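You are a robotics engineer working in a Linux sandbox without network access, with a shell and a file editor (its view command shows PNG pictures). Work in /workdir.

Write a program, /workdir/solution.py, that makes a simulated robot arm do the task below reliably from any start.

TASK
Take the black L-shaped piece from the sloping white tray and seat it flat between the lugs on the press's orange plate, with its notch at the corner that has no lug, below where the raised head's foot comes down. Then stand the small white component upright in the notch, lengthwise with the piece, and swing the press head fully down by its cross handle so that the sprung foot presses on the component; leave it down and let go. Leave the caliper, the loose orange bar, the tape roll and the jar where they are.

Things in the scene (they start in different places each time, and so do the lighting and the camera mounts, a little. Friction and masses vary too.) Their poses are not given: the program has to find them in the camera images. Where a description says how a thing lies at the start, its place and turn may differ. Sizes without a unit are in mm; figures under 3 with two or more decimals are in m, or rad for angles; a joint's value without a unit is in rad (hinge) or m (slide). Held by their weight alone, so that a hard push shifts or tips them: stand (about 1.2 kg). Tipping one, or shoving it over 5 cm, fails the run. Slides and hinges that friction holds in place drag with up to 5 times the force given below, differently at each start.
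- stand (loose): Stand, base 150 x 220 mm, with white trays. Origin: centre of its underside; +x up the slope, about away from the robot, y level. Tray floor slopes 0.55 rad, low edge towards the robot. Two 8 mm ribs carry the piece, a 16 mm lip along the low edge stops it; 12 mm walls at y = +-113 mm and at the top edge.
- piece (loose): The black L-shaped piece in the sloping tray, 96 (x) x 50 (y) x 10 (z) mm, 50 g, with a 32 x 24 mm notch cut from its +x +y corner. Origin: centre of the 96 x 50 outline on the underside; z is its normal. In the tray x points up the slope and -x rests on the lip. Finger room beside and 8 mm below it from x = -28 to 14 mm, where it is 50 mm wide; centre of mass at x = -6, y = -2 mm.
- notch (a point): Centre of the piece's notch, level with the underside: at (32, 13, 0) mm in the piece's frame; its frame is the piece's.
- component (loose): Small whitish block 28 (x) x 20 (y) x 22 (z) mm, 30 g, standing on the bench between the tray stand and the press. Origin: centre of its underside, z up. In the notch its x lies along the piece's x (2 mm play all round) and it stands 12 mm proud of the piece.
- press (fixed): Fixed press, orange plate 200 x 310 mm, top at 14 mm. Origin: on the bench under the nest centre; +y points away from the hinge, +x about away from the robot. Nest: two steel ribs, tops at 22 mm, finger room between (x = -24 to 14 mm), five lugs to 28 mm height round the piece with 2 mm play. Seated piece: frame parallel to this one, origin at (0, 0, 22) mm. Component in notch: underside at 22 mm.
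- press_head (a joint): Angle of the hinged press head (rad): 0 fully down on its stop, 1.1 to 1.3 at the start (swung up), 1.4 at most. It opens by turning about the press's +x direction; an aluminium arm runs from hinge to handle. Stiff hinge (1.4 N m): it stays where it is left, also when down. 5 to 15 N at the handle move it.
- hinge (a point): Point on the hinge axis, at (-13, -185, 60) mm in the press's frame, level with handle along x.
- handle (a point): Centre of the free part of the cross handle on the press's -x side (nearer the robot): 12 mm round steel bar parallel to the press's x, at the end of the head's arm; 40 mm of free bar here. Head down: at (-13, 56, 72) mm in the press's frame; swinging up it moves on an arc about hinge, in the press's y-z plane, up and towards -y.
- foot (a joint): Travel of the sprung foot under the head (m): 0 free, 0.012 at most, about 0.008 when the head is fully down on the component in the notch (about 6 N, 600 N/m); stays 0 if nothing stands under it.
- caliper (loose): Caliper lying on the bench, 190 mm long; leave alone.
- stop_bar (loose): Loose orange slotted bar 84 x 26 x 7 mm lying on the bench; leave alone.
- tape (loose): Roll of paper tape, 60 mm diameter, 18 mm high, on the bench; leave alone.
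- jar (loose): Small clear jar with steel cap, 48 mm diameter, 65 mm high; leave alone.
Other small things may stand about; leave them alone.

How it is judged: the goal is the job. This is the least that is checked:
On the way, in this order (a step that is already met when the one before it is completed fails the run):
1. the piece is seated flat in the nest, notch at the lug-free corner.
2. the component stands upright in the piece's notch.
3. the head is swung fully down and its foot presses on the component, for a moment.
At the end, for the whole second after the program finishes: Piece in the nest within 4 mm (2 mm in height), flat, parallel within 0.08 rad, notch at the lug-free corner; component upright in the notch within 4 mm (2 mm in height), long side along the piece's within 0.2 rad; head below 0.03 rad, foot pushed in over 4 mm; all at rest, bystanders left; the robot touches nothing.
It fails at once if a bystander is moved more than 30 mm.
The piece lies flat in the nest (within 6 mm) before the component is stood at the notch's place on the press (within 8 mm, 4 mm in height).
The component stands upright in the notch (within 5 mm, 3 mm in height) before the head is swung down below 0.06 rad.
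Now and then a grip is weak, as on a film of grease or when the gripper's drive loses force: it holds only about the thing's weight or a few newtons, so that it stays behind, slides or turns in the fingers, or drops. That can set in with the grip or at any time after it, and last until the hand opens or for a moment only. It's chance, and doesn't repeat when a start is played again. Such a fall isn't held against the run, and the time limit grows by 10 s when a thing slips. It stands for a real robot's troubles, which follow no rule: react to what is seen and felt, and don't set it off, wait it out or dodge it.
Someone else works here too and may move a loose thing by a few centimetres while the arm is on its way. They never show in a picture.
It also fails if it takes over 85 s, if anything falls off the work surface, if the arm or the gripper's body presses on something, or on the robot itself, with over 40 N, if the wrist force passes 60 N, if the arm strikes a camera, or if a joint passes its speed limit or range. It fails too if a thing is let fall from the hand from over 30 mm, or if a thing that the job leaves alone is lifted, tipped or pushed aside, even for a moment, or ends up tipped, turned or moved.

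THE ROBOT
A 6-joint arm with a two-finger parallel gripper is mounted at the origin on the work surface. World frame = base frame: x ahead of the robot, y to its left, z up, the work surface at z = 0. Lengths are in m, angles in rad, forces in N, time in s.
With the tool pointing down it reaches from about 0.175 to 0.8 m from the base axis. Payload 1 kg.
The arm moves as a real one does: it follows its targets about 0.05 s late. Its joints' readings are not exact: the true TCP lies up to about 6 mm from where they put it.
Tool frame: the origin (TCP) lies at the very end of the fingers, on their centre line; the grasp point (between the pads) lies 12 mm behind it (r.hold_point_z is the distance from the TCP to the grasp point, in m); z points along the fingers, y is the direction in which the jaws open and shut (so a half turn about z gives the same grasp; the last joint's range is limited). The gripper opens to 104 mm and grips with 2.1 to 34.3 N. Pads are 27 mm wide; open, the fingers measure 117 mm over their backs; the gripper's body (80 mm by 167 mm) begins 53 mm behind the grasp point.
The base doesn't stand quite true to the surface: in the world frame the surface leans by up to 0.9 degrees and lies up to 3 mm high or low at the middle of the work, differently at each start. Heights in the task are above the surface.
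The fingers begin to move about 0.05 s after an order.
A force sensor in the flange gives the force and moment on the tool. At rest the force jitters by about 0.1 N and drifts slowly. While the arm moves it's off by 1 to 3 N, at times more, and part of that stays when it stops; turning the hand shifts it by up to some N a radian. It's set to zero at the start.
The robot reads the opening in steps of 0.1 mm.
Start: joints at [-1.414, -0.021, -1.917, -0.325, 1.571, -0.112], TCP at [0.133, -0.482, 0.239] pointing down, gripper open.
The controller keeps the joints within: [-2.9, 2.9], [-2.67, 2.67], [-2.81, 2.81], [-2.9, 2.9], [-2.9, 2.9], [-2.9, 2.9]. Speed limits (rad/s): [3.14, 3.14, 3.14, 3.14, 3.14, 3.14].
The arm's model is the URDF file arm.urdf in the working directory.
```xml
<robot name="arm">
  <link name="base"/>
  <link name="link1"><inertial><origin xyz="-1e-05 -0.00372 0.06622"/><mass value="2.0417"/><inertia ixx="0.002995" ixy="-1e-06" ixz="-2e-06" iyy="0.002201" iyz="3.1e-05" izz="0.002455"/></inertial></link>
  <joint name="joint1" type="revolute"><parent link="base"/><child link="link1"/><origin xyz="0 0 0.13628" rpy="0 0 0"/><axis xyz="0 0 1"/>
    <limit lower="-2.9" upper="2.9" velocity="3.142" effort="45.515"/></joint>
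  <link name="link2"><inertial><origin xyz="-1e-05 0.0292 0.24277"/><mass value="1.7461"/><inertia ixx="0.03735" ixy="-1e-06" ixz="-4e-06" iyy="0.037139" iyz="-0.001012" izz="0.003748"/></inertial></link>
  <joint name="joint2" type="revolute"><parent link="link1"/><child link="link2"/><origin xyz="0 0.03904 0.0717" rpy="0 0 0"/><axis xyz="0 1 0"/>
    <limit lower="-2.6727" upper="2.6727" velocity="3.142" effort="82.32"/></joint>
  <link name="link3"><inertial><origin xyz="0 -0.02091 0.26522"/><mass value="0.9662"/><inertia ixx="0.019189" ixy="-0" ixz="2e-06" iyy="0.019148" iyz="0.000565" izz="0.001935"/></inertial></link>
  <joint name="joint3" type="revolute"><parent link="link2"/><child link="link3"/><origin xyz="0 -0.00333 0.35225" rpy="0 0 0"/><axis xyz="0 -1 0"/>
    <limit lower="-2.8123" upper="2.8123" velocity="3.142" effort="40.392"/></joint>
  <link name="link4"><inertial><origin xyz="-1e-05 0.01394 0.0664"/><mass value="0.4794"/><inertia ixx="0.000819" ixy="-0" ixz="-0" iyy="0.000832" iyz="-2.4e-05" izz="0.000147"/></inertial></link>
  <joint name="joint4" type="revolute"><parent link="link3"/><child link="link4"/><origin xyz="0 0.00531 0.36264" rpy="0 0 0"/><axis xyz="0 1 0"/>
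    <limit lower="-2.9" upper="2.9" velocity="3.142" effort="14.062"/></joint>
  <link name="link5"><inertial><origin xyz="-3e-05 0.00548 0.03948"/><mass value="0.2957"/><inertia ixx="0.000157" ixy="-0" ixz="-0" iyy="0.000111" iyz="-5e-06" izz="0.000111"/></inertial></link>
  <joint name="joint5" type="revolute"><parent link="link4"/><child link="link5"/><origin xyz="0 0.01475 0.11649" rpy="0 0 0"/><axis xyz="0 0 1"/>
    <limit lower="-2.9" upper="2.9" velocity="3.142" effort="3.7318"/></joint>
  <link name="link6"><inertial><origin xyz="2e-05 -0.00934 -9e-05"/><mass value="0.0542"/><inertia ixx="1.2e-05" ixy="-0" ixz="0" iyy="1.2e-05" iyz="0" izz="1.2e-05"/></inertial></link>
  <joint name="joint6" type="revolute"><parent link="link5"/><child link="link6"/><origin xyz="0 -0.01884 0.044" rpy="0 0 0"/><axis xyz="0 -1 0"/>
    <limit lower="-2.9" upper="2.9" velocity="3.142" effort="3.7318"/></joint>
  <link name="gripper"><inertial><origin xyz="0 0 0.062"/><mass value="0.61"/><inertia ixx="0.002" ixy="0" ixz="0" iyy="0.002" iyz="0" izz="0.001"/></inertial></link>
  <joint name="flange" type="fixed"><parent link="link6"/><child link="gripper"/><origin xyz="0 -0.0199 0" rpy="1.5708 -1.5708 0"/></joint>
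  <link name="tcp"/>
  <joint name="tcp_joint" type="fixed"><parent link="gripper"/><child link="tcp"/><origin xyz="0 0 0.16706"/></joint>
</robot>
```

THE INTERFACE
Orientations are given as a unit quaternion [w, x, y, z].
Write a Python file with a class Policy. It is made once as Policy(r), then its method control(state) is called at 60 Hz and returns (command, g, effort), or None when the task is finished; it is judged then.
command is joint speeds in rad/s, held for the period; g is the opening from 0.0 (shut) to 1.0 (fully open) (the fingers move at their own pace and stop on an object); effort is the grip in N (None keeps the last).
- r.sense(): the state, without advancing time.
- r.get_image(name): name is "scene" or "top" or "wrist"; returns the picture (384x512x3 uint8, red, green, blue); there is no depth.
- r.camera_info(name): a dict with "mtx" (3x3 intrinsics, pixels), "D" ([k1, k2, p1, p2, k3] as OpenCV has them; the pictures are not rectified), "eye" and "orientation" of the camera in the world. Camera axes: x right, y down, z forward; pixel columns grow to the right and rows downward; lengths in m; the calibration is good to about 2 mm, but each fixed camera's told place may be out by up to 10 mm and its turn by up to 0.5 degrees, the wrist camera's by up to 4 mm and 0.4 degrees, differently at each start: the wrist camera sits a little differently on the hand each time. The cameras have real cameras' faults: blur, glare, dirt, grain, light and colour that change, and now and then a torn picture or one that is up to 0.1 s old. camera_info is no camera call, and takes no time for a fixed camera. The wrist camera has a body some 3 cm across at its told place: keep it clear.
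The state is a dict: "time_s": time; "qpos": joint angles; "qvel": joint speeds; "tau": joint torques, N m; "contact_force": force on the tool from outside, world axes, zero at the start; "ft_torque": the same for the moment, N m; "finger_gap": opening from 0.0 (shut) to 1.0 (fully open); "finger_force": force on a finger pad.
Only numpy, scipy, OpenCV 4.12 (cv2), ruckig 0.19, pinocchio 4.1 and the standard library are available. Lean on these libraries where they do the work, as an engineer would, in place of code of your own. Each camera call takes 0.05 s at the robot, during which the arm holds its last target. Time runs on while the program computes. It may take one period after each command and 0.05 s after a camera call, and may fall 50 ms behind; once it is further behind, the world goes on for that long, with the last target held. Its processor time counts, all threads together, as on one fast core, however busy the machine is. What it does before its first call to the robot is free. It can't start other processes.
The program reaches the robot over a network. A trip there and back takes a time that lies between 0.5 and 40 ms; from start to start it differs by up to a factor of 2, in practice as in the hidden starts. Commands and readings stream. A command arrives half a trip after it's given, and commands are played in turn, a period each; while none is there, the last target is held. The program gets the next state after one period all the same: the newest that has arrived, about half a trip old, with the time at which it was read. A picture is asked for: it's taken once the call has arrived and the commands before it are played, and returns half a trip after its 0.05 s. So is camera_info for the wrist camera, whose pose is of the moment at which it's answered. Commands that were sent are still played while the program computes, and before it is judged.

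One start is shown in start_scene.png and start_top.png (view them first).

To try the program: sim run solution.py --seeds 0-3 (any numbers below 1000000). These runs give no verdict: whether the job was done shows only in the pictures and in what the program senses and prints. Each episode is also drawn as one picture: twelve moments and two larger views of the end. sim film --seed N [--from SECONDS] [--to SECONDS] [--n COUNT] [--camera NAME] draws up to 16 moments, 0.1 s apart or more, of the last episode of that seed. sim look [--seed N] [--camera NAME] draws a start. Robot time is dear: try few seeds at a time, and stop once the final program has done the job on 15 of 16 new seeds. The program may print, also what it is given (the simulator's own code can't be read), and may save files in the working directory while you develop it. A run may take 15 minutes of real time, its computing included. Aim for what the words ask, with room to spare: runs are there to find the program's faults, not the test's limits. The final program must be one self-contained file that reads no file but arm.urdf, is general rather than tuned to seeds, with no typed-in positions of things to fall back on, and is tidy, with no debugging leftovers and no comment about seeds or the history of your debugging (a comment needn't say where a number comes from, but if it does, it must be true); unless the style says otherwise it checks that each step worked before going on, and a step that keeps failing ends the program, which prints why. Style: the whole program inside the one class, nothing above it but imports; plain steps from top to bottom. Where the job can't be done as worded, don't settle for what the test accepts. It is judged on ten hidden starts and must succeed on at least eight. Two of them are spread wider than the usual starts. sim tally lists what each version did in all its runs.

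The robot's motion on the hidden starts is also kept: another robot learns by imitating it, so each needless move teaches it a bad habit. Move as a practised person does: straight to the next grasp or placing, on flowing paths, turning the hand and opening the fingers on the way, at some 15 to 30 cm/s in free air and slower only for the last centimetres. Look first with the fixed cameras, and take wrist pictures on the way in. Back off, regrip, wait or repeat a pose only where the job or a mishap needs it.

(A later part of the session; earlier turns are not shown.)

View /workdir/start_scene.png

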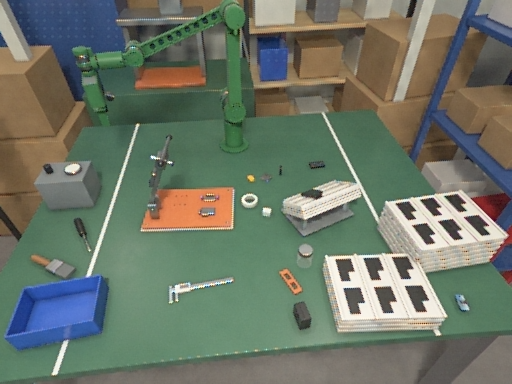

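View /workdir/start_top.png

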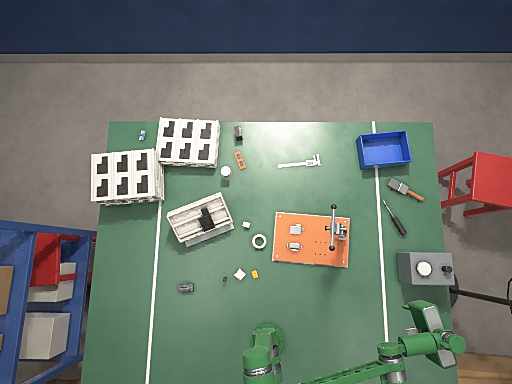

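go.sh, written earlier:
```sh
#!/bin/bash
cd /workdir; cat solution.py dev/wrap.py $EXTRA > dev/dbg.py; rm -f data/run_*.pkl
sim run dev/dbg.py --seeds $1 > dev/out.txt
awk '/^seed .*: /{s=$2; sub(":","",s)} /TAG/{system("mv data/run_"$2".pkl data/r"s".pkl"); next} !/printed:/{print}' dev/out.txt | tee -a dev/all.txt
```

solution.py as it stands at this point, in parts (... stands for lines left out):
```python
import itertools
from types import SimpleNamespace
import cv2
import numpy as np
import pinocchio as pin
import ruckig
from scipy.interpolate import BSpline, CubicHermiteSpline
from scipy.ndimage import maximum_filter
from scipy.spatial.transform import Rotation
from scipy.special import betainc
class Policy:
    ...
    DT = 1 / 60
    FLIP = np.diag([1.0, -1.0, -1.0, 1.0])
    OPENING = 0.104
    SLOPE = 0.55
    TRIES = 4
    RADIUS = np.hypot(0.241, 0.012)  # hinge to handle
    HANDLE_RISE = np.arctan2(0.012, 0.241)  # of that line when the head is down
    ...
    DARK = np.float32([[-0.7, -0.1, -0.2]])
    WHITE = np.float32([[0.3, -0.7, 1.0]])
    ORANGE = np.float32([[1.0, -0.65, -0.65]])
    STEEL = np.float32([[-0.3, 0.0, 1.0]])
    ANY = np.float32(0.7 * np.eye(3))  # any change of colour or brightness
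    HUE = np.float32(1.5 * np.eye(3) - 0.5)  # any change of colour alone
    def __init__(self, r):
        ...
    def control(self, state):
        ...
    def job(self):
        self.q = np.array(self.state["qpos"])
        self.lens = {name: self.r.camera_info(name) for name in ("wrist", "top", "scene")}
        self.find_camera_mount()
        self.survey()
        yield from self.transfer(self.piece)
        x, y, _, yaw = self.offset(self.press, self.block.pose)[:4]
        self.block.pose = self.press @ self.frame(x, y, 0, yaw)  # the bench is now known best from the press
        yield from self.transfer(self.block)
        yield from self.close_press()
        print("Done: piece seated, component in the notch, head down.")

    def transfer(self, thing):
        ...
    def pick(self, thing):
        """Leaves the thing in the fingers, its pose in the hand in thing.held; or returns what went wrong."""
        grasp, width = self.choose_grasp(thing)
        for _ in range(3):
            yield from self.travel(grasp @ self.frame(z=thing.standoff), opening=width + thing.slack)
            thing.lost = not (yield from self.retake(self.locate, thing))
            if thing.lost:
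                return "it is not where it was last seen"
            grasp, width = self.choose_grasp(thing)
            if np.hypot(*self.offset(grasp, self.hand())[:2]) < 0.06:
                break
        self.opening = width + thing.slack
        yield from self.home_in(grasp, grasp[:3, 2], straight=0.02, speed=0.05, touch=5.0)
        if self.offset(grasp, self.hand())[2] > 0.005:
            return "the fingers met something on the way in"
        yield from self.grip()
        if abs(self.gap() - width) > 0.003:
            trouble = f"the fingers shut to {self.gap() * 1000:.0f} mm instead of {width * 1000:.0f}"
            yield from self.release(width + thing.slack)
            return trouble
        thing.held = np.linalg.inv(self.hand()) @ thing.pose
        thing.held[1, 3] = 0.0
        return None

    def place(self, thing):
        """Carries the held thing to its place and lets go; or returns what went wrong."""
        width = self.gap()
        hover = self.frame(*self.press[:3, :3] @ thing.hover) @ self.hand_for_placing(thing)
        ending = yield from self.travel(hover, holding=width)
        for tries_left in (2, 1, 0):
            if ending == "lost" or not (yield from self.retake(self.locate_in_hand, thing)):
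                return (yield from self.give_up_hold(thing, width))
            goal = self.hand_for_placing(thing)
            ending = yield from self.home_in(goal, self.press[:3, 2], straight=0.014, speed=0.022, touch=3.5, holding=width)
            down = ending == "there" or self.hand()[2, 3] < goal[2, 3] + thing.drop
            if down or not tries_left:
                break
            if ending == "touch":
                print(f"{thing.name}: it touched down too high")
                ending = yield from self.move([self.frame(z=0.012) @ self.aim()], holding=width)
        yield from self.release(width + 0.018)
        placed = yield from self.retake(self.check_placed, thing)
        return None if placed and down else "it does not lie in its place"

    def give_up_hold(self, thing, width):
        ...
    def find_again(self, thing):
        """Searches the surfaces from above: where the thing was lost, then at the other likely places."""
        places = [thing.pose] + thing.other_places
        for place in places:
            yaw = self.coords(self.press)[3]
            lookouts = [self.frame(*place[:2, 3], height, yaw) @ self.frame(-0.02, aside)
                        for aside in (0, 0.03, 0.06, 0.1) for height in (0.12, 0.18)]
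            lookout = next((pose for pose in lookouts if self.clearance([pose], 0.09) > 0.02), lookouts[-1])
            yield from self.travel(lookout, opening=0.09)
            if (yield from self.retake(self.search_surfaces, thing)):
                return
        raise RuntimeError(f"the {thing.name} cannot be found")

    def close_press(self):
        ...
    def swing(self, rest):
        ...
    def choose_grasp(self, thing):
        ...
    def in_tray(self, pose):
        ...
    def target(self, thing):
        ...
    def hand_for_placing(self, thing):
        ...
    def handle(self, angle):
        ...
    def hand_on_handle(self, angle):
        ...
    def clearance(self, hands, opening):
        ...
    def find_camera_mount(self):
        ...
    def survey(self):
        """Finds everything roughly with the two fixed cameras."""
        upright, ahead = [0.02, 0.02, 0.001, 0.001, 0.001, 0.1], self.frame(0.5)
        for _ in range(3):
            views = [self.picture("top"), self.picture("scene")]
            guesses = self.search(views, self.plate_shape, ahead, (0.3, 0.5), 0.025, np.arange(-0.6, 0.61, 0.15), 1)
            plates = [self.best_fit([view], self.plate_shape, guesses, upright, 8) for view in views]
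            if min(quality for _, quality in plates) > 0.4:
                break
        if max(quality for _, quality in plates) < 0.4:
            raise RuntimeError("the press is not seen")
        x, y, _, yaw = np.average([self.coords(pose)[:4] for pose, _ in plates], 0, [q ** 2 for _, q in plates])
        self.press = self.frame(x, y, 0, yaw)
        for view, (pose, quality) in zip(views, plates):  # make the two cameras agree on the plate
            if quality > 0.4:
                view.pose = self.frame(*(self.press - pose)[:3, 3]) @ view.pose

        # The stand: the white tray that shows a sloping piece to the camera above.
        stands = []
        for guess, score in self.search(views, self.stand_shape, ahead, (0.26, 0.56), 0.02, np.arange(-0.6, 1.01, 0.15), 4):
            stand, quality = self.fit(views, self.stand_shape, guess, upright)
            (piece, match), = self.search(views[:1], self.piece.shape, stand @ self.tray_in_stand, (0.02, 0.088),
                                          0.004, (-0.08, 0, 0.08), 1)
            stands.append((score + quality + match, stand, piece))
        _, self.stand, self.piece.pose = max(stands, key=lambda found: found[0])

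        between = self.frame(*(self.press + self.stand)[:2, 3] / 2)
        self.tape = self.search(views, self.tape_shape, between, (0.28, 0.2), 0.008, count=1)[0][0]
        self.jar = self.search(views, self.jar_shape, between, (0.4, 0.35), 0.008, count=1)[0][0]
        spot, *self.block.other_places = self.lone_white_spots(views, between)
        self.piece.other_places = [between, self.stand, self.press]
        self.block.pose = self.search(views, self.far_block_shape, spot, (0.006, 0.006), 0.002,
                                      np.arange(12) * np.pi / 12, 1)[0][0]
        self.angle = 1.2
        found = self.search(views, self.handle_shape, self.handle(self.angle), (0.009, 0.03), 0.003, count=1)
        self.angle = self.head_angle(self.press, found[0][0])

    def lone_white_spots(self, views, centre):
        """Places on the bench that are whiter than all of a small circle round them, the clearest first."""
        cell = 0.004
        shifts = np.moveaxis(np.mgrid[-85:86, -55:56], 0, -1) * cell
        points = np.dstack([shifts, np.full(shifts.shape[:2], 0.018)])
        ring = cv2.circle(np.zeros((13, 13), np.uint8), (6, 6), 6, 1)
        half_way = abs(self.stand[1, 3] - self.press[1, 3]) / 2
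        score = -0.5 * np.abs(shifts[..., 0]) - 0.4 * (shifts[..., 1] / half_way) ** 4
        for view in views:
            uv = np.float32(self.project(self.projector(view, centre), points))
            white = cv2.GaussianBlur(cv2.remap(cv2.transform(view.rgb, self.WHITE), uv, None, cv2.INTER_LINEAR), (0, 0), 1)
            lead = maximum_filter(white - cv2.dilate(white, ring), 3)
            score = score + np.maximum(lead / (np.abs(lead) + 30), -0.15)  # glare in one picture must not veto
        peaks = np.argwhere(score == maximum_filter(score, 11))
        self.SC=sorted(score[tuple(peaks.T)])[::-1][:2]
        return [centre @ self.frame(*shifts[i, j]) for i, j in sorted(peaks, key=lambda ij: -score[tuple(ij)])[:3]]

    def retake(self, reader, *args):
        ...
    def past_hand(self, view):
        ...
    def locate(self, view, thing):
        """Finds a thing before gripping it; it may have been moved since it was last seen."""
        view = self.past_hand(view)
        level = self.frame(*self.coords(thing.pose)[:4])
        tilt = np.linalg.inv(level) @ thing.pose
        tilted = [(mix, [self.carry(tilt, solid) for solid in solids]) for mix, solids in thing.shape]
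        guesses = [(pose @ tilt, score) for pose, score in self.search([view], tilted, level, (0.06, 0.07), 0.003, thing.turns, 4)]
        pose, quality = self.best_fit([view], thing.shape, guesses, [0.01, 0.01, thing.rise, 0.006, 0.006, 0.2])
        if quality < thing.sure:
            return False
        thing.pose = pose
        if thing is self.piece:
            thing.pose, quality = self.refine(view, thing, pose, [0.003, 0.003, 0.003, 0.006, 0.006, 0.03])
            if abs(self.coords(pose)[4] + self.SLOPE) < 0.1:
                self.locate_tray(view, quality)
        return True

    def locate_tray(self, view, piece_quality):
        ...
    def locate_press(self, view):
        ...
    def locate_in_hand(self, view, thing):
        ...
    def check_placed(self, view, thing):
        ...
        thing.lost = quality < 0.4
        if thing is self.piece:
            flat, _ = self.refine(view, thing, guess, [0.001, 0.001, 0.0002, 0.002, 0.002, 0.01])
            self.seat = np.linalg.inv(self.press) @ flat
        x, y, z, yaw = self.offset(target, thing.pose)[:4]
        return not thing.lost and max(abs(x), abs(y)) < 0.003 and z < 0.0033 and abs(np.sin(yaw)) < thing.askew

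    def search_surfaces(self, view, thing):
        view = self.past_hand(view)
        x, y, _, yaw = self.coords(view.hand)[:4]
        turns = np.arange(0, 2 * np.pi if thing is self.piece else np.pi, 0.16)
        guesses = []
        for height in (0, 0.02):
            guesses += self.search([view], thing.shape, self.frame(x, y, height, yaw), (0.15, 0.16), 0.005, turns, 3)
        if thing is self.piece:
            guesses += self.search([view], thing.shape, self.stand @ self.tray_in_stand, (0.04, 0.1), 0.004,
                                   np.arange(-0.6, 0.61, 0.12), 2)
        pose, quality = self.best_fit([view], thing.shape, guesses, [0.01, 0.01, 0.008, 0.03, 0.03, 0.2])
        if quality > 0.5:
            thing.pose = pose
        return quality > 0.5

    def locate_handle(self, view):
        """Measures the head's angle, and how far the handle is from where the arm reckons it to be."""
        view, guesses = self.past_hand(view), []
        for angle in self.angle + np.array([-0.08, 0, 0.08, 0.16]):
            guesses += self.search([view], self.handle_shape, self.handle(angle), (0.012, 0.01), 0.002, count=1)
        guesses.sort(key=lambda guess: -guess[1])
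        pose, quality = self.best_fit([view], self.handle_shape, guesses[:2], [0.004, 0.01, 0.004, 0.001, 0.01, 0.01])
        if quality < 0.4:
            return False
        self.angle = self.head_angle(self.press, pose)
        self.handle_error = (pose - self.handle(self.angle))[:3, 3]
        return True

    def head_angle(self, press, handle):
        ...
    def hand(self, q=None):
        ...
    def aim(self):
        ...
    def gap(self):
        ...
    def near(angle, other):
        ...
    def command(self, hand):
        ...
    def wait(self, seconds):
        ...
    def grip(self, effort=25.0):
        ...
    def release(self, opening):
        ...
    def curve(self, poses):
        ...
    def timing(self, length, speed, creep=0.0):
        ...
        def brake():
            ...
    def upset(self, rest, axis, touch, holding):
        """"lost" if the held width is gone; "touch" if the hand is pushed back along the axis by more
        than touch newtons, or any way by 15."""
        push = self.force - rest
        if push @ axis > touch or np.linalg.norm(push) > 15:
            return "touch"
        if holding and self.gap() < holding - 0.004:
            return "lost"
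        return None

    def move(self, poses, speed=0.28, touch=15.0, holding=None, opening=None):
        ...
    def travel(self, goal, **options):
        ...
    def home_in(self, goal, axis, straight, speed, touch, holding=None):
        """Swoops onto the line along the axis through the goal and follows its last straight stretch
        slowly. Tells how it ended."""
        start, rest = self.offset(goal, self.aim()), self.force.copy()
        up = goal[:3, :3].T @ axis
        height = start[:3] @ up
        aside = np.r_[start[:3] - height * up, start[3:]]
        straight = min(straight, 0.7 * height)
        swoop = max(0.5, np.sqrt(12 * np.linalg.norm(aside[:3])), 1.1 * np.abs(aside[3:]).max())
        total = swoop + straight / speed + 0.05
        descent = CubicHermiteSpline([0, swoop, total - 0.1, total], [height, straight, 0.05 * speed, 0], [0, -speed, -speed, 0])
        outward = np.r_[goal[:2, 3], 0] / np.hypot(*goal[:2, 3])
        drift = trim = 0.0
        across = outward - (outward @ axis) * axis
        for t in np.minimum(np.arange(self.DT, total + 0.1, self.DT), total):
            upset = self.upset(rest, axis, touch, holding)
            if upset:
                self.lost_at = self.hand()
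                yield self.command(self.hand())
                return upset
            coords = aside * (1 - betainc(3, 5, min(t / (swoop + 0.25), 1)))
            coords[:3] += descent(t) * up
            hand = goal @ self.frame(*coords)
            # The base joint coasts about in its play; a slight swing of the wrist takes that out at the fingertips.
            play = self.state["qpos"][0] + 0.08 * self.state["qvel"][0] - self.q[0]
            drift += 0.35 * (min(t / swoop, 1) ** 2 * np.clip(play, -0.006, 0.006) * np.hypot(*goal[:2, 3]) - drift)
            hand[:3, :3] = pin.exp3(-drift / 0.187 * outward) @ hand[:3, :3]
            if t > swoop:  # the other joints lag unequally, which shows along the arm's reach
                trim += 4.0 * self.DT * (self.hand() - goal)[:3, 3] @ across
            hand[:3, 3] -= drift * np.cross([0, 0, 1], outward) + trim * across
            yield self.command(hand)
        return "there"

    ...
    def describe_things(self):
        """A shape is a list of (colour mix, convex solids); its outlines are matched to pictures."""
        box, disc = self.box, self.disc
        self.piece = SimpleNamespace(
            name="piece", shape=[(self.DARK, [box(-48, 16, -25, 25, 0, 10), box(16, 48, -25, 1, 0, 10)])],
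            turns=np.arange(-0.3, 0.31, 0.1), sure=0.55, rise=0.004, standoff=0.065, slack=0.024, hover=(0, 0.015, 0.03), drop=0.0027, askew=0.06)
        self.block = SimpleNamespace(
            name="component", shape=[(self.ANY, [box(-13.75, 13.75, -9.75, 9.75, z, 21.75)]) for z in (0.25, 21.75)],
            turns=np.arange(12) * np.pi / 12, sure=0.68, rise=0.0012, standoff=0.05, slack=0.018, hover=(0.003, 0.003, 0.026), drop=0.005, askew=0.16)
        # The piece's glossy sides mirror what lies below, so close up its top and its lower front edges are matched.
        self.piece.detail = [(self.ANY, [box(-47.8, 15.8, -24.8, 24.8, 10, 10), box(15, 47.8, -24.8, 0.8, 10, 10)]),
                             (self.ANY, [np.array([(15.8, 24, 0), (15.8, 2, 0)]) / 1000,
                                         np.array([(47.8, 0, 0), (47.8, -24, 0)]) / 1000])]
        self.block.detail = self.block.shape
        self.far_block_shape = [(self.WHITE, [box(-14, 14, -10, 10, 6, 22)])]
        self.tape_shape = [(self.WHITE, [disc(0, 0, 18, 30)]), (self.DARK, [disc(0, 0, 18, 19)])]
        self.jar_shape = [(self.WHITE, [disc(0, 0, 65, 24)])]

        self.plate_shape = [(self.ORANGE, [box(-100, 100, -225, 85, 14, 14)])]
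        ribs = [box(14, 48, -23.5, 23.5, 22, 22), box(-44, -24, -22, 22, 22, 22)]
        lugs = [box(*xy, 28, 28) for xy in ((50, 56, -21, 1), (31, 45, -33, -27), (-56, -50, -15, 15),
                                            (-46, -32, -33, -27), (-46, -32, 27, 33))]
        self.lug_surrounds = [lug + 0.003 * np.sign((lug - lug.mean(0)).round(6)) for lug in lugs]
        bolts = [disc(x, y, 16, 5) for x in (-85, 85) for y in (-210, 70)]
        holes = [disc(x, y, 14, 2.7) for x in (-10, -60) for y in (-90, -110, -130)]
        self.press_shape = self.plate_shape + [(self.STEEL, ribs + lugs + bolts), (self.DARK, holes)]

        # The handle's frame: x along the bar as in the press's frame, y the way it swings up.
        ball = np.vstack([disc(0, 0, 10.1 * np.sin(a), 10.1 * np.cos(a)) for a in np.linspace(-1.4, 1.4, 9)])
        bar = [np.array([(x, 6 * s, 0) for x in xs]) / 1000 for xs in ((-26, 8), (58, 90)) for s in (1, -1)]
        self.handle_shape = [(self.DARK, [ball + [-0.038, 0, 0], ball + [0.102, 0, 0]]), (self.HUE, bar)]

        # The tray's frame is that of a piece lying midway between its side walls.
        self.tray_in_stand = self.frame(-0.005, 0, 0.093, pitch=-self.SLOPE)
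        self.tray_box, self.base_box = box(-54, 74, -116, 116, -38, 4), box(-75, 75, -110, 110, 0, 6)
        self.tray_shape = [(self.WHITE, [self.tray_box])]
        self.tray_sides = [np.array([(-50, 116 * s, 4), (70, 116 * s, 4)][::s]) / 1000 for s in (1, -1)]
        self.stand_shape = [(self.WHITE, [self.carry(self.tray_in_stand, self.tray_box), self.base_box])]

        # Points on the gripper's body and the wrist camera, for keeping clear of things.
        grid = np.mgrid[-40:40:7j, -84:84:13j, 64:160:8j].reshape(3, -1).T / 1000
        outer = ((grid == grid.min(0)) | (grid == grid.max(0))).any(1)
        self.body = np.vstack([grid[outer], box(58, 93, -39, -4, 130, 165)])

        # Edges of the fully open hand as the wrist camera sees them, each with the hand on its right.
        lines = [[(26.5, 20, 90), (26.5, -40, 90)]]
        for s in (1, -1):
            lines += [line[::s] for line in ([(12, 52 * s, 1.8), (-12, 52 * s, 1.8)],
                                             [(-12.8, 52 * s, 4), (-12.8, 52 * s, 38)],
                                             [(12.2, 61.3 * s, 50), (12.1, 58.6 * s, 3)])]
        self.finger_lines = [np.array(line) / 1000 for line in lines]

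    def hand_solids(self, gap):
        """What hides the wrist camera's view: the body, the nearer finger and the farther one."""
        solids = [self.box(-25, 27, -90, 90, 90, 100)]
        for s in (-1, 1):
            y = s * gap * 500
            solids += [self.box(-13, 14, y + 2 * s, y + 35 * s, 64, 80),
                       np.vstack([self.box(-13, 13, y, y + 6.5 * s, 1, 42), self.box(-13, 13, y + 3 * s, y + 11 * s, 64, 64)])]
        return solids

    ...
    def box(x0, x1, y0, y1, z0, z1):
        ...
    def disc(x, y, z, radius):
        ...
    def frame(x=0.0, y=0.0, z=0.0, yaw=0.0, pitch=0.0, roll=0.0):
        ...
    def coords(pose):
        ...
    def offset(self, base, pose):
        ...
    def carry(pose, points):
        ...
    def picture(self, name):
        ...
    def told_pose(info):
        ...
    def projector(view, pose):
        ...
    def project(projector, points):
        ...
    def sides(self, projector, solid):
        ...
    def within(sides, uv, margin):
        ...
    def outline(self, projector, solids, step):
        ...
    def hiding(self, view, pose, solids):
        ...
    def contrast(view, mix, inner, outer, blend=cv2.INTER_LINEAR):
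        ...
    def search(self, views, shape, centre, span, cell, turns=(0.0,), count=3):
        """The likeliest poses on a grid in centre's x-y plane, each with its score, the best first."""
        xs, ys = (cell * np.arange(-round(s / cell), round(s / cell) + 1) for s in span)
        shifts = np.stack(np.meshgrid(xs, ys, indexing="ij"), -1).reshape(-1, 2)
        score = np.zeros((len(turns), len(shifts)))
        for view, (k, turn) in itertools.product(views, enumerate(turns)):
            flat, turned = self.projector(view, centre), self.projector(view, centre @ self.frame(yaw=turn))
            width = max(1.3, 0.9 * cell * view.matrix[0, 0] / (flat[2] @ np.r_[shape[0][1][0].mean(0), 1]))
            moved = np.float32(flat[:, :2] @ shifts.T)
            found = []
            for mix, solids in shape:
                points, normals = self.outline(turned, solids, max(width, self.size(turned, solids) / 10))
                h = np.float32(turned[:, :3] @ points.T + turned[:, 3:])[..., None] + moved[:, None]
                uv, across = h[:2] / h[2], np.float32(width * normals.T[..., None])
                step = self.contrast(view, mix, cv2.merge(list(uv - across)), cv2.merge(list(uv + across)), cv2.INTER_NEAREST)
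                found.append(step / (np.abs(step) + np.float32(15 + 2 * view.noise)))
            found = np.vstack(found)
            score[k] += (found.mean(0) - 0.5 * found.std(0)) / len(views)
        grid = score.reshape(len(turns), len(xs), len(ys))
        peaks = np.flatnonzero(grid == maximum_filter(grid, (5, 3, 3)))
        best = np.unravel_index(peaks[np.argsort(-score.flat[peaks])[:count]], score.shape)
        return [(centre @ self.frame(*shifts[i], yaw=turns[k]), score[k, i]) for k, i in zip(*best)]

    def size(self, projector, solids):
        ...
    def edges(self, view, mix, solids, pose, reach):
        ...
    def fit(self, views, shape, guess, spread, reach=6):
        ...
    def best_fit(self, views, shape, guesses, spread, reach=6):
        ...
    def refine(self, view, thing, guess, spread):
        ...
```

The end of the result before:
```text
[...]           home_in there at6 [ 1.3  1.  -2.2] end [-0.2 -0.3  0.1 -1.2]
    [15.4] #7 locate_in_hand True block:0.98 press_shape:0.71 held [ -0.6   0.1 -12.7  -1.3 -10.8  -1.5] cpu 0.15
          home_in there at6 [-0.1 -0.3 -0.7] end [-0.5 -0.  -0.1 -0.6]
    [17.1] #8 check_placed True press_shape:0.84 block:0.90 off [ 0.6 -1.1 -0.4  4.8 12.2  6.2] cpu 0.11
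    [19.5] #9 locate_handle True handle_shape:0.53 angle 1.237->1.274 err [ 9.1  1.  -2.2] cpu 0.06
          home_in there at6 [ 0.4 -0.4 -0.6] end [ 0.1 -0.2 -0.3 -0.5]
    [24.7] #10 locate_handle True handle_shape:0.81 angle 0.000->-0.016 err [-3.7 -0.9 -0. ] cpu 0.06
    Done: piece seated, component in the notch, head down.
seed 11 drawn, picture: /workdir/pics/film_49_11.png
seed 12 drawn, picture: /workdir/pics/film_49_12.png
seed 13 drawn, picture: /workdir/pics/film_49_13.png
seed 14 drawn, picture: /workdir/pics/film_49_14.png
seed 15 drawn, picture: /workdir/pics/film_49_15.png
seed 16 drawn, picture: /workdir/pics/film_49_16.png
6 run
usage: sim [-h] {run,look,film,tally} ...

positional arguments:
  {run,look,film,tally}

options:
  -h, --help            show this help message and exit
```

```bash
cd /workdir && grep -o "upsets.*" dev/all.txt; cat dev/t1.py | head -60; cat dev/b2.py
```

View /workdir/pics/film_49_16.png

```text
upsets: ['component was moved 25 mm at 2.6 s']
upsets: ['component was moved 16 mm at 6.6 s']
upsets: ['component was moved 22 mm at 2.8 s']
upsets: ['component was moved 32 mm at 7.3 s']
upsets: ['component was moved 20 mm at 2.6 s']
import sys,time,os; os.chdir('/workdir'); sys.path.insert(0,'dev')
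from common import *; from p1 import Policy
Policy.job=lambda s:None
class R:
    def __init__(s,d): s.d=d; s.n=0
    def get_image(s,n): return s.d[n][0]
    def camera_info(s,n): return s.d[n+'_i']
def mk(k):
    d=load(f'st{k}'); p=Policy(R(d)); p.lens={n:d[n+'_i'] for n in('top','scene','wrist')}; p.state=d['st']; return p,d
def draw(p,v,items,f=2,g=.8):
    im=cv2.resize((255*(v.rgb.clip(0,255)/255)**g).astype('u1'),None,fx=f,fy=f,interpolation=cv2.INTER_CUBIC)
    for j,(shape,T) in enumerate(items):
        for mix,solids in shape:
            for s in solids:
                h=cv2.convexHull(((p.project(p.projector(v,T),s)+.5)*f-.5).astype('f4')); cv2.polylines(im,[(h*16).astype('i4')],True,[(255,0,0),(0,0,255),(255,255,0),(255,0,255),(0,255,255)][j%5],1,cv2.LINE_AA,4)
    return im
if __name__=='__main__':
  A=[];B=[]
  for k in range(24):
    p,d=mk(k); t=time.process_time(); V=[p.picture('top'),p.picture('scene')]
    F=p.frame; flat=[.02,.02,.001,.001,.001,.1]
    g=p.search(V,p.plate_shape,F(.5,0),(.3,.5),.025,np.arange(-.6,.61,.15),1); rr=[p.fit([v],p.plate_shape,g[0][0],flat,8) for v in V]
    c=np.average([p.coords(x[0]) for x in rr],0,[x[1] for x in rr]); press=F(c[0],c[1],0,c[3])
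    for v,x in zip(V,rr): v.pose=F(*(press-x[0])[:3,3])@v.pose
    t1=time.process_time()
    g=p.search(V,p.stand_shape,F(.5,0),(.25,.55),.02,np.arange(-.6,1.01,.15),3); r=[p.fit(V,p.stand_shape,x,flat) for x,_ in g]
    pc=[p.search(V[:1],p.piece_shape,x@p.tray_in_stand,(.008,.088),.004,count=1)[0] for x,_ in r]
    j=np.argmax([a[1]+b[1]+c[1] for a,b,c in zip(g,r,pc)]); stand=r[j][0]
    t2=time.process_time()
    mid=(press[:3,3]+stand[:3,3])/2; mid[2]=0
    gt=p.search(V,p.tape_shape,F(*mid),(.25,.2),.008,count=2); tape=gt[0][0]
    gj=p.search(V,p.jar_shape,F(*mid),(.4,.35),.008,count=2); jar=gj[0][0]
    gc=p.search(V,p.far_block_shape,F(*mid),(.3,.2),.006,[0,1.57],count=4); t3=time.process_time()
    print(k,np.round([t1-t,t2-t1,t3-t2],2),np.round([x[1] for x in rr],2),(p.offset(rr[0][0],rr[1][0])*1000)[[0,1,3]].round(),'stand',j,[tuple(np.round([a[1],b[1],c[1]],2).tolist()) for a,b,c in zip(g,r,pc)],np.round([x[1] for x in gt+gj],2),[(*p.coords(x[0])[:2].round(2).tolist(),round(float(x[1]),2)) for x in gc])
    g=[gc[0][0]]
    it=[(p.stand_shape,stand),(p.plate_shape,press),(p.tape_shape,tape),(p.far_block_shape,g[0]),(p.jar_shape,jar),(p.piece_shape,pc[j][0])]
    A.append(draw(p,V[0],it)[240:580,270:770]); B.append(draw(p,V[1],it)[280:620,260:760])
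  save('a',grid(A,4)); save('b',grid(B,4))
from v import *
import glob
def go(tag,p):
    p.state=dict(finger_gap=1); p.survey(); print(tag,p.coords(p.block.pose)[[0,1,3]].round(2),np.round(p.SC,2),p.coords(p.block.other_places[0])[:2].round(2),round(p.angle,2),end=' | ')
for s in range(24):
    for j in range(3):
        d=load(f'st{s}'); p=solution.Policy(R({n:[d[n][j]] for n in('top','scene')})); p.lens={n:d[n+'_i'] for n in('top','scene')}; go(s,p)
    print()
for k in (1,3):
    p,d=opened(11); p.r.d={'top':[d['pics'][k][1]],'scene':[d['pics'][k+1][1]]}; go(11,p)
```

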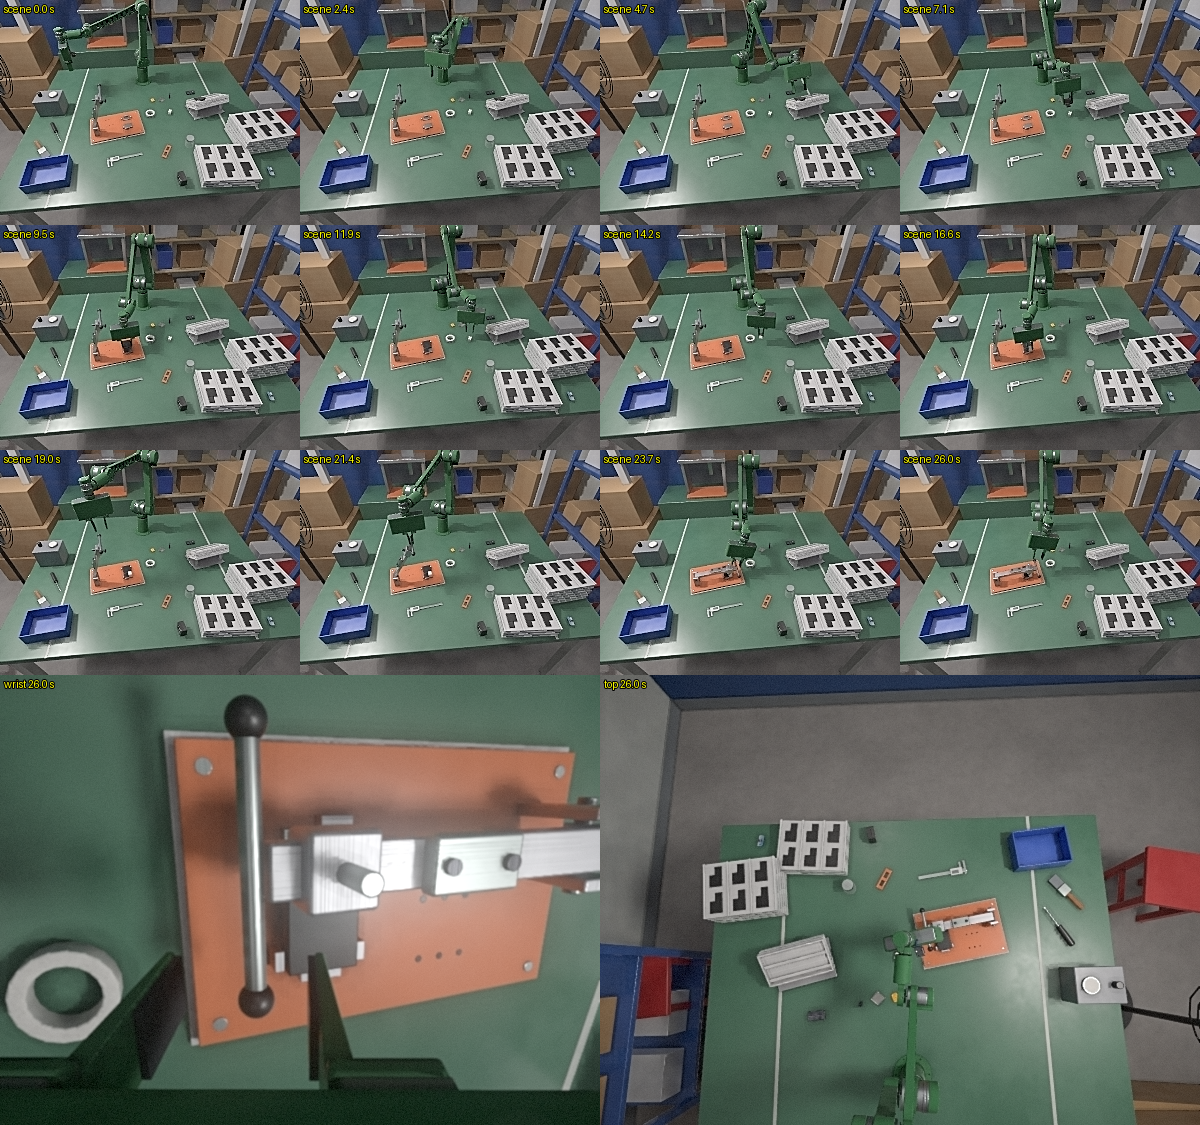

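```bash
cd /workdir && cp solution.py dev/v9.py && python3 - <<'E'
s=open('solution.py').read()
def rep(a,b):
    global s
    assert s.count(a)==1,(s.count(a),a); s=s.replace(a,b)
rep("        self.SC=sorted(score[tuple(peaks.T)])[::-1][:2]\n","")
rep("""        if quality > 0.5:
            thing.pose = pose
        return quality > 0.5
""","""        if quality > thing.sure:
            thing.pose = pose
        return quality > thing.sure
""")
rep("""    def search_surfaces(self, view, thing):
""","""    def search_surfaces(self, view, thing):
        \"\"\"Looks for a lost thing anywhere below the hand: on the bench, the press or the tray.\"\"\"
""")
rep("for height in (0.12, 0.18)]","for height in (0.14, 0.19)]")
rep("if abs(self.gap() - width) > 0.003:","if abs(self.gap() - width) > 0.0013:")
rep('''        """"lost" if the held width is gone; "touch" if the hand is pushed back along the axis by more
        than touch newtons, or any way by 15."""''','''        """Gives "touch" if the hand is pushed back along the axis by more than touch newtons, or any
        way by 15; gives "lost" if the held width is gone."""''')
rep("np.array([-0.08, 0, 0.08, 0.16])","np.arange(-0.08, 0.25, 0.08)")
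rep('''        self.piece = SimpleNamespace(
            name="piece", shape=[(self.DARK, [box(-48, 16, -25, 25, 0, 10), box(16, 48, -25, 1, 0, 10)])],
            turns=np.arange(-0.3, 0.31, 0.1), sure=0.55, rise=0.004, standoff=0.065, slack=0.024, hover=(0, 0.015, 0.03), drop=0.0027, askew=0.06)
        self.block = SimpleNamespace(
            name="component", shape=[(self.ANY, [box(-13.75, 13.75, -9.75, 9.75, z, 21.75)]) for z in (0.25, 21.75)],
            turns=np.arange(12) * np.pi / 12, sure=0.68, rise=0.0012, standoff=0.05, slack=0.018, hover=(0.003, 0.003, 0.026), drop=0.005, askew=0.16)
''','''        self.piece = SimpleNamespace(
            name="piece", shape=[(self.DARK, [box(-48, 16, -25, 25, 0, 10), box(16, 48, -25, 1, 0, 10)])],
            turns=np.arange(-0.3, 0.31, 0.1),  # turns from its last known pose that are tried in a picture
            sure=0.55,  # share of its outline that must be seen
            rise=0.004,  # uncertainty of its height
            standoff=0.065,  # the hand's distance from the grasp for the picture on the way in
            slack=0.024,  # how much wider than it the fingers open
            hover=(0, 0.015, 0.03),  # its offset from its place for the picture on the way down
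            drop=0.0027,  # it is let go no higher than this above its place
            askew=0.06)  # it may be turned this far in its place
        self.block = SimpleNamespace(
            name="component", shape=[(self.ANY, [box(-13.75, 13.75, -9.75, 9.75, z, 21.75)]) for z in (0.25, 21.75)],
            turns=np.arange(12) * np.pi / 12, sure=0.68, rise=0.0012, standoff=0.05, slack=0.018,
            hover=(0.003, 0.003, 0.026), drop=0.005, askew=0.16)
''')
rep("# Edges of the fully open hand as the wrist camera sees them, each with the hand on its right.","# Edges of the fully open hand in the wrist camera's view. A line's direction tells its dark side.")
rep("""        x, y, _, yaw = self.offset(self.press, self.block.pose)[:4]
        self.block.pose = self.press @ self.frame(x, y, 0, yaw)  # the bench is now known best from the press
""","""        x, y, _, yaw = self.offset(self.press, self.block.pose)[:4]
        self.block.pose = self.press @ self.frame(x, y, 0, yaw)  # the bench is now known best from the press
""")
rep("""            ending = yield from self.home_in(goal, self.press[:3, 2], straight=0.014, speed=0.022, touch=3.5, holding=width)
""","""            ending = yield from self.home_in(goal, self.press[:3, 2], straight=0.014, speed=0.022, touch=3.5,
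                                             holding=width)
""")
rep("""        for guess, score in self.search(views, self.stand_shape, ahead, (0.26, 0.56), 0.02, np.arange(-0.6, 1.01, 0.15), 4):
""","""        guesses = self.search(views, self.stand_shape, ahead, (0.26, 0.56), 0.02, np.arange(-0.6, 1.01, 0.15), 4)
        for guess, score in guesses:
""")
rep("""            white = cv2.GaussianBlur(cv2.remap(cv2.transform(view.rgb, self.WHITE), uv, None, cv2.INTER_LINEAR), (0, 0), 1)
""","""            white = cv2.remap(cv2.transform(view.rgb, self.WHITE), uv, None, cv2.INTER_LINEAR)
            white = cv2.GaussianBlur(white, (0, 0), 1)
""")
rep("""        guesses = [(pose @ tilt, score) for pose, score in self.search([view], tilted, level, (0.06, 0.07), 0.003, thing.turns, 4)]
""","""        found = self.search([view], tilted, level, (0.06, 0.07), 0.003, thing.turns, 4)
        guesses = [(pose @ tilt, score) for pose, score in found]
""")
rep("""        descent = CubicHermiteSpline([0, swoop, total - 0.1, total], [height, straight, 0.05 * speed, 0], [0, -speed, -speed, 0])
""","""        descent = CubicHermiteSpline([0, swoop, total - 0.1, total], [height, straight, 0.05 * speed, 0],
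                                     [0, -speed, -speed, 0])
""")
rep("""            solids += [self.box(-13, 14, y + 2 * s, y + 35 * s, 64, 80),
                       np.vstack([self.box(-13, 13, y, y + 6.5 * s, 1, 42), self.box(-13, 13, y + 3 * s, y + 11 * s, 64, 64)])]
""","""            finger = [self.box(-13, 13, y, y + 6.5 * s, 1, 42), self.box(-13, 13, y + 3 * s, y + 11 * s, 64, 64)]
            solids += [self.box(-13, 14, y + 2 * s, y + 35 * s, 64, 80), np.vstack(finger)]
""")
rep("""                step = self.contrast(view, mix, cv2.merge(list(uv - across)), cv2.merge(list(uv + across)), cv2.INTER_NEAREST)
""","""                inner, outer = cv2.merge(list(uv - across)), cv2.merge(list(uv + across))
                step = self.contrast(view, mix, inner, outer, cv2.INTER_NEAREST)
""")
rep('''        """What hides the wrist camera's view: the body, the nearer finger and the farther one."""''','''        """What hides the wrist camera's view: the body, then the nearer finger and the farther one."""''')
open('solution.py','w').write(s)
E
awk 'length>120{print FILENAME": "FNR": "length}' solution.py
cat > dev/x2.py <<'E'

_Q=Policy
class Policy(_Q):
    """fault injection: the fingers let go for a moment part-way through the first carry of each thing; weak grip in the first swing"""
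    def __init__(s,r):
        s.inj={}; s.carry_t=None; s.weak=False; s.nsw=0; super().__init__(r)
    def place(s,t):
        if t.name not in s.inj:
            s.inj[t.name]=1; s.w=s.gap(); s.carry_t=s.state['time_s']+ {'piece':0.9,'component':0.5}[t.name]+1.1*np.random.default_rng(int(abs(s.press[0,3])*1e5)+len(t.name)).random()
        return (yield from super().place(t))
    def swing(s,rest):
        s.nsw+=1; s.weak=s.nsw==1
        yield from super().swing(rest); s.weak=False; print('   swing ended',round(s.angle,3),round(s.gap()*1000,1))
    def control(s,st):
        o=super().control(st)
        if o is None: return o
        c,g,e=o
        if s.carry_t and s.carry_t<st['time_s']<s.carry_t+.2:
            if not getattr(s,'said',0)==s.carry_t: s.said=s.carry_t; print('   INJECT drop',round(st['time_s'],1),s.hand()[:3,3].round(3))
            g=(s.w+.002)/.104
        if s.weak and s.angle<0.7: e=2.1
        return c,g,e
E
EXTRA=dev/x2.py dev/go.sh 11-13
```

```text
seed 11: ran (17.16 s, 0.29 s of it while the program computed)
  peaks (forces smoothed over 0.04 s; joint_speed as a share of its limit): {'wrist_N': 9.06, 'joint_speed': 0.44}
    [4.4] #5 locate True piece:0.92 tray_shape:0.87 moved [  2.  10. -10.  -2.  -5.   1.] cpu 0.33
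          home_in there at6 [0.2 0.2 3.3] end [-0.2  0.3 -0.1  3.3]
       INJECT drop 6.8 [0.343 0.169 0.128]
    piece: it slipped in the fingers
    [8.7] #6 search_surfaces True piece:0.67 cpu 0.85
    [10.1] #7 locate True piece:0.60 moved [-2.  4. -9. 25. -2. -3.] cpu 0.17
          home_in touch at6 [ 0.2 -0.   1.3] end [1.9 1.3 3.6 8. ]
    piece: the fingers shut to 0 mm instead of 50
    [13.0] #8 locate True piece:0.67 moved [ -6.   1.  -9. -33.  -2.   0.] cpu 0.18
          home_in touch at6 None end [1.1 1.2 7.8 4.8]
    piece: the fingers met something on the way in
    [14.9] #9 locate True piece:0.70 moved [ 0. -0.  1.  5. -2. -1.] cpu 0.08
          home_in touch at6 [-0.3 -0.1  2.8] end [1.  1.  5.2 4.5]
    piece: the fingers met something on the way in
    Stopped: the piece is not in place after 4 tries
seed 12: ran (31.32 s, 0.68 s of it while the program computed)
  peaks (forces smoothed over 0.04 s; joint_speed as a share of its limit): {'wrist_N': 2.06, 'joint_speed': 0.43}
    [4.6] #3 locate True piece:0.98 tray_shape:0.96 moved [-12.   3.   2.   4.  -4.   7.] cpu 0.28
          home_in there at6 [0.2 0.  3. ] end [-0.3  0.2 -0.2  1.7]
       INJECT drop 7.2 [0.408 0.224 0.106]
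    piece: it slipped in the fingers
    [9.1] #4 search_surfaces True piece:0.57 cpu 0.92
    [10.6] #5 locate True piece:0.77 moved [-1. -7.  1. -8.  2. -1.] cpu 0.17
          home_in there at6 [ 0.2 -0.1  1.6] end [-0.2 -0.2 -0.6  1.3]
    [13.9] #6 locate_in_hand True piece:0.79 press_shape:0.92 held [ 5.4 -0.4 -0.4  4.2 -4.2  2.8] cpu 0.15
          home_in there at6 [-0.1 -0.1 -0.9] end [ 0.1 -0.1  0.   0.3]
    [15.5] #7 check_placed True press_shape:0.88 piece:0.68 off [ 0.8 -0.2  1.3 -4.3  0.1  0.6] cpu 0.19
    [17.6] #8 locate True block:0.99 moved [  2.   2.  -0. -71.  -2.  -4.] cpu 0.23
          home_in there at6 [ 0.1 -0.1  0.2] end [-0.1 -0.4 -0.7  0.2]
       INJECT drop 20.3 [ 0.528 -0.081  0.067]
    component: it slipped in the fingers
    [21.9] #9 search_surfaces True block:0.86 cpu 1.05
    [23.4] #10 locate True block:0.68 moved [   2.    0.    0. 3135.   94.   -4.] cpu 0.25
          home_in there at6 [-0.6 -0.3  1.3] end [-0.8  0.  -0.4  1.1]
    component: the fingers shut to 22 mm instead of 20
    [26.0] #11 locate True block:0.70 moved [ 0. -0.  0. -9.  1.  2.] cpu 0.24
          home_in there at6 [-0.  -0.   0.3] end [-0.4  0.1 -0.4  0.4]
    component: the fingers shut to 22 mm instead of 20
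    [28.5] #12 locate True block:0.72 moved [-0. -0.  0. -7.  2.  2.] cpu 0.23
          home_in there at6 [-0.  -0.   0.2] end [-0.4  0.1 -0.4  0.3]
    component: the fingers shut to 22 mm instead of 20
    Stopped: the component is not in place after 4 tries
seed 13: ran (21.44 s, 1.05 s of it while the program computed)
  peaks (forces smoothed over 0.04 s; joint_speed as a share of its limit): {'wrist_N': 29.94, 'joint_speed': 0.36}; upsets: ['component was moved 32 mm at 7.2 s']
    [4.6] #3 locate True piece:0.97 tray_shape:0.84 moved [-7.  1.  5.  6.  2. 14.] cpu 0.32
          home_in there at6 [ 0.1 -0.1 -3. ] end [-0.1 -0.2 -0.3 -4.3]
       INJECT drop 7.7 [0.513 0.065 0.102]
    piece: it slipped in the fingers
    [9.6] #4 search_surfaces False piece:0.16 cpu 0.82
    [9.9] #5 search_surfaces False piece:0.19 cpu 0.87
    [11.6] #6 search_surfaces True piece:0.61 cpu 0.76
    [13.3] #7 locate False piece:0.42 moved [ 0.  0. -0.  0.  0. -0.] cpu 0.09
    [13.4] #8 locate False piece:0.47 moved [ 0.  0. -0.  0.  0. -0.] cpu 0.07
    piece: it is not where it was last seen
    [14.5] #9 search_surfaces False piece:0.16 cpu 0.86
    [14.9] #10 search_surfaces False piece:0.14 cpu 0.64
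    [16.4] #11 search_surfaces True piece:0.59 cpu 0.87
    [18.1] #12 locate False piece:0.46 moved [-0.  0.  0.  0.  0. -0.] cpu 0.10
    [18.3] #13 locate True piece:0.75 moved [  1.  -2. -16.  39.  -4.  -2.] cpu 0.15
          home_in touch at6 None end [ 0.7 -0.6  8.3 -9.7]
    piece: the fingers met something on the way in
    [19.5] #14 locate True piece:0.75 moved [-1.  1. -1. 12.  2. -2.] cpu 0.17
          home_in touch at6 None end [  0.7  -1.    9.7 -10.4]
    piece: the fingers met something on the way in
    Stopped: the piece is not in place after 4 tries
seed 11 drawn, picture: /workdir/pics/film_52_11.png
seed 12 drawn, picture: /workdir/pics/film_52_12.png
seed 13 drawn, picture: /workdir/pics/film_52_13.png
3 run
```

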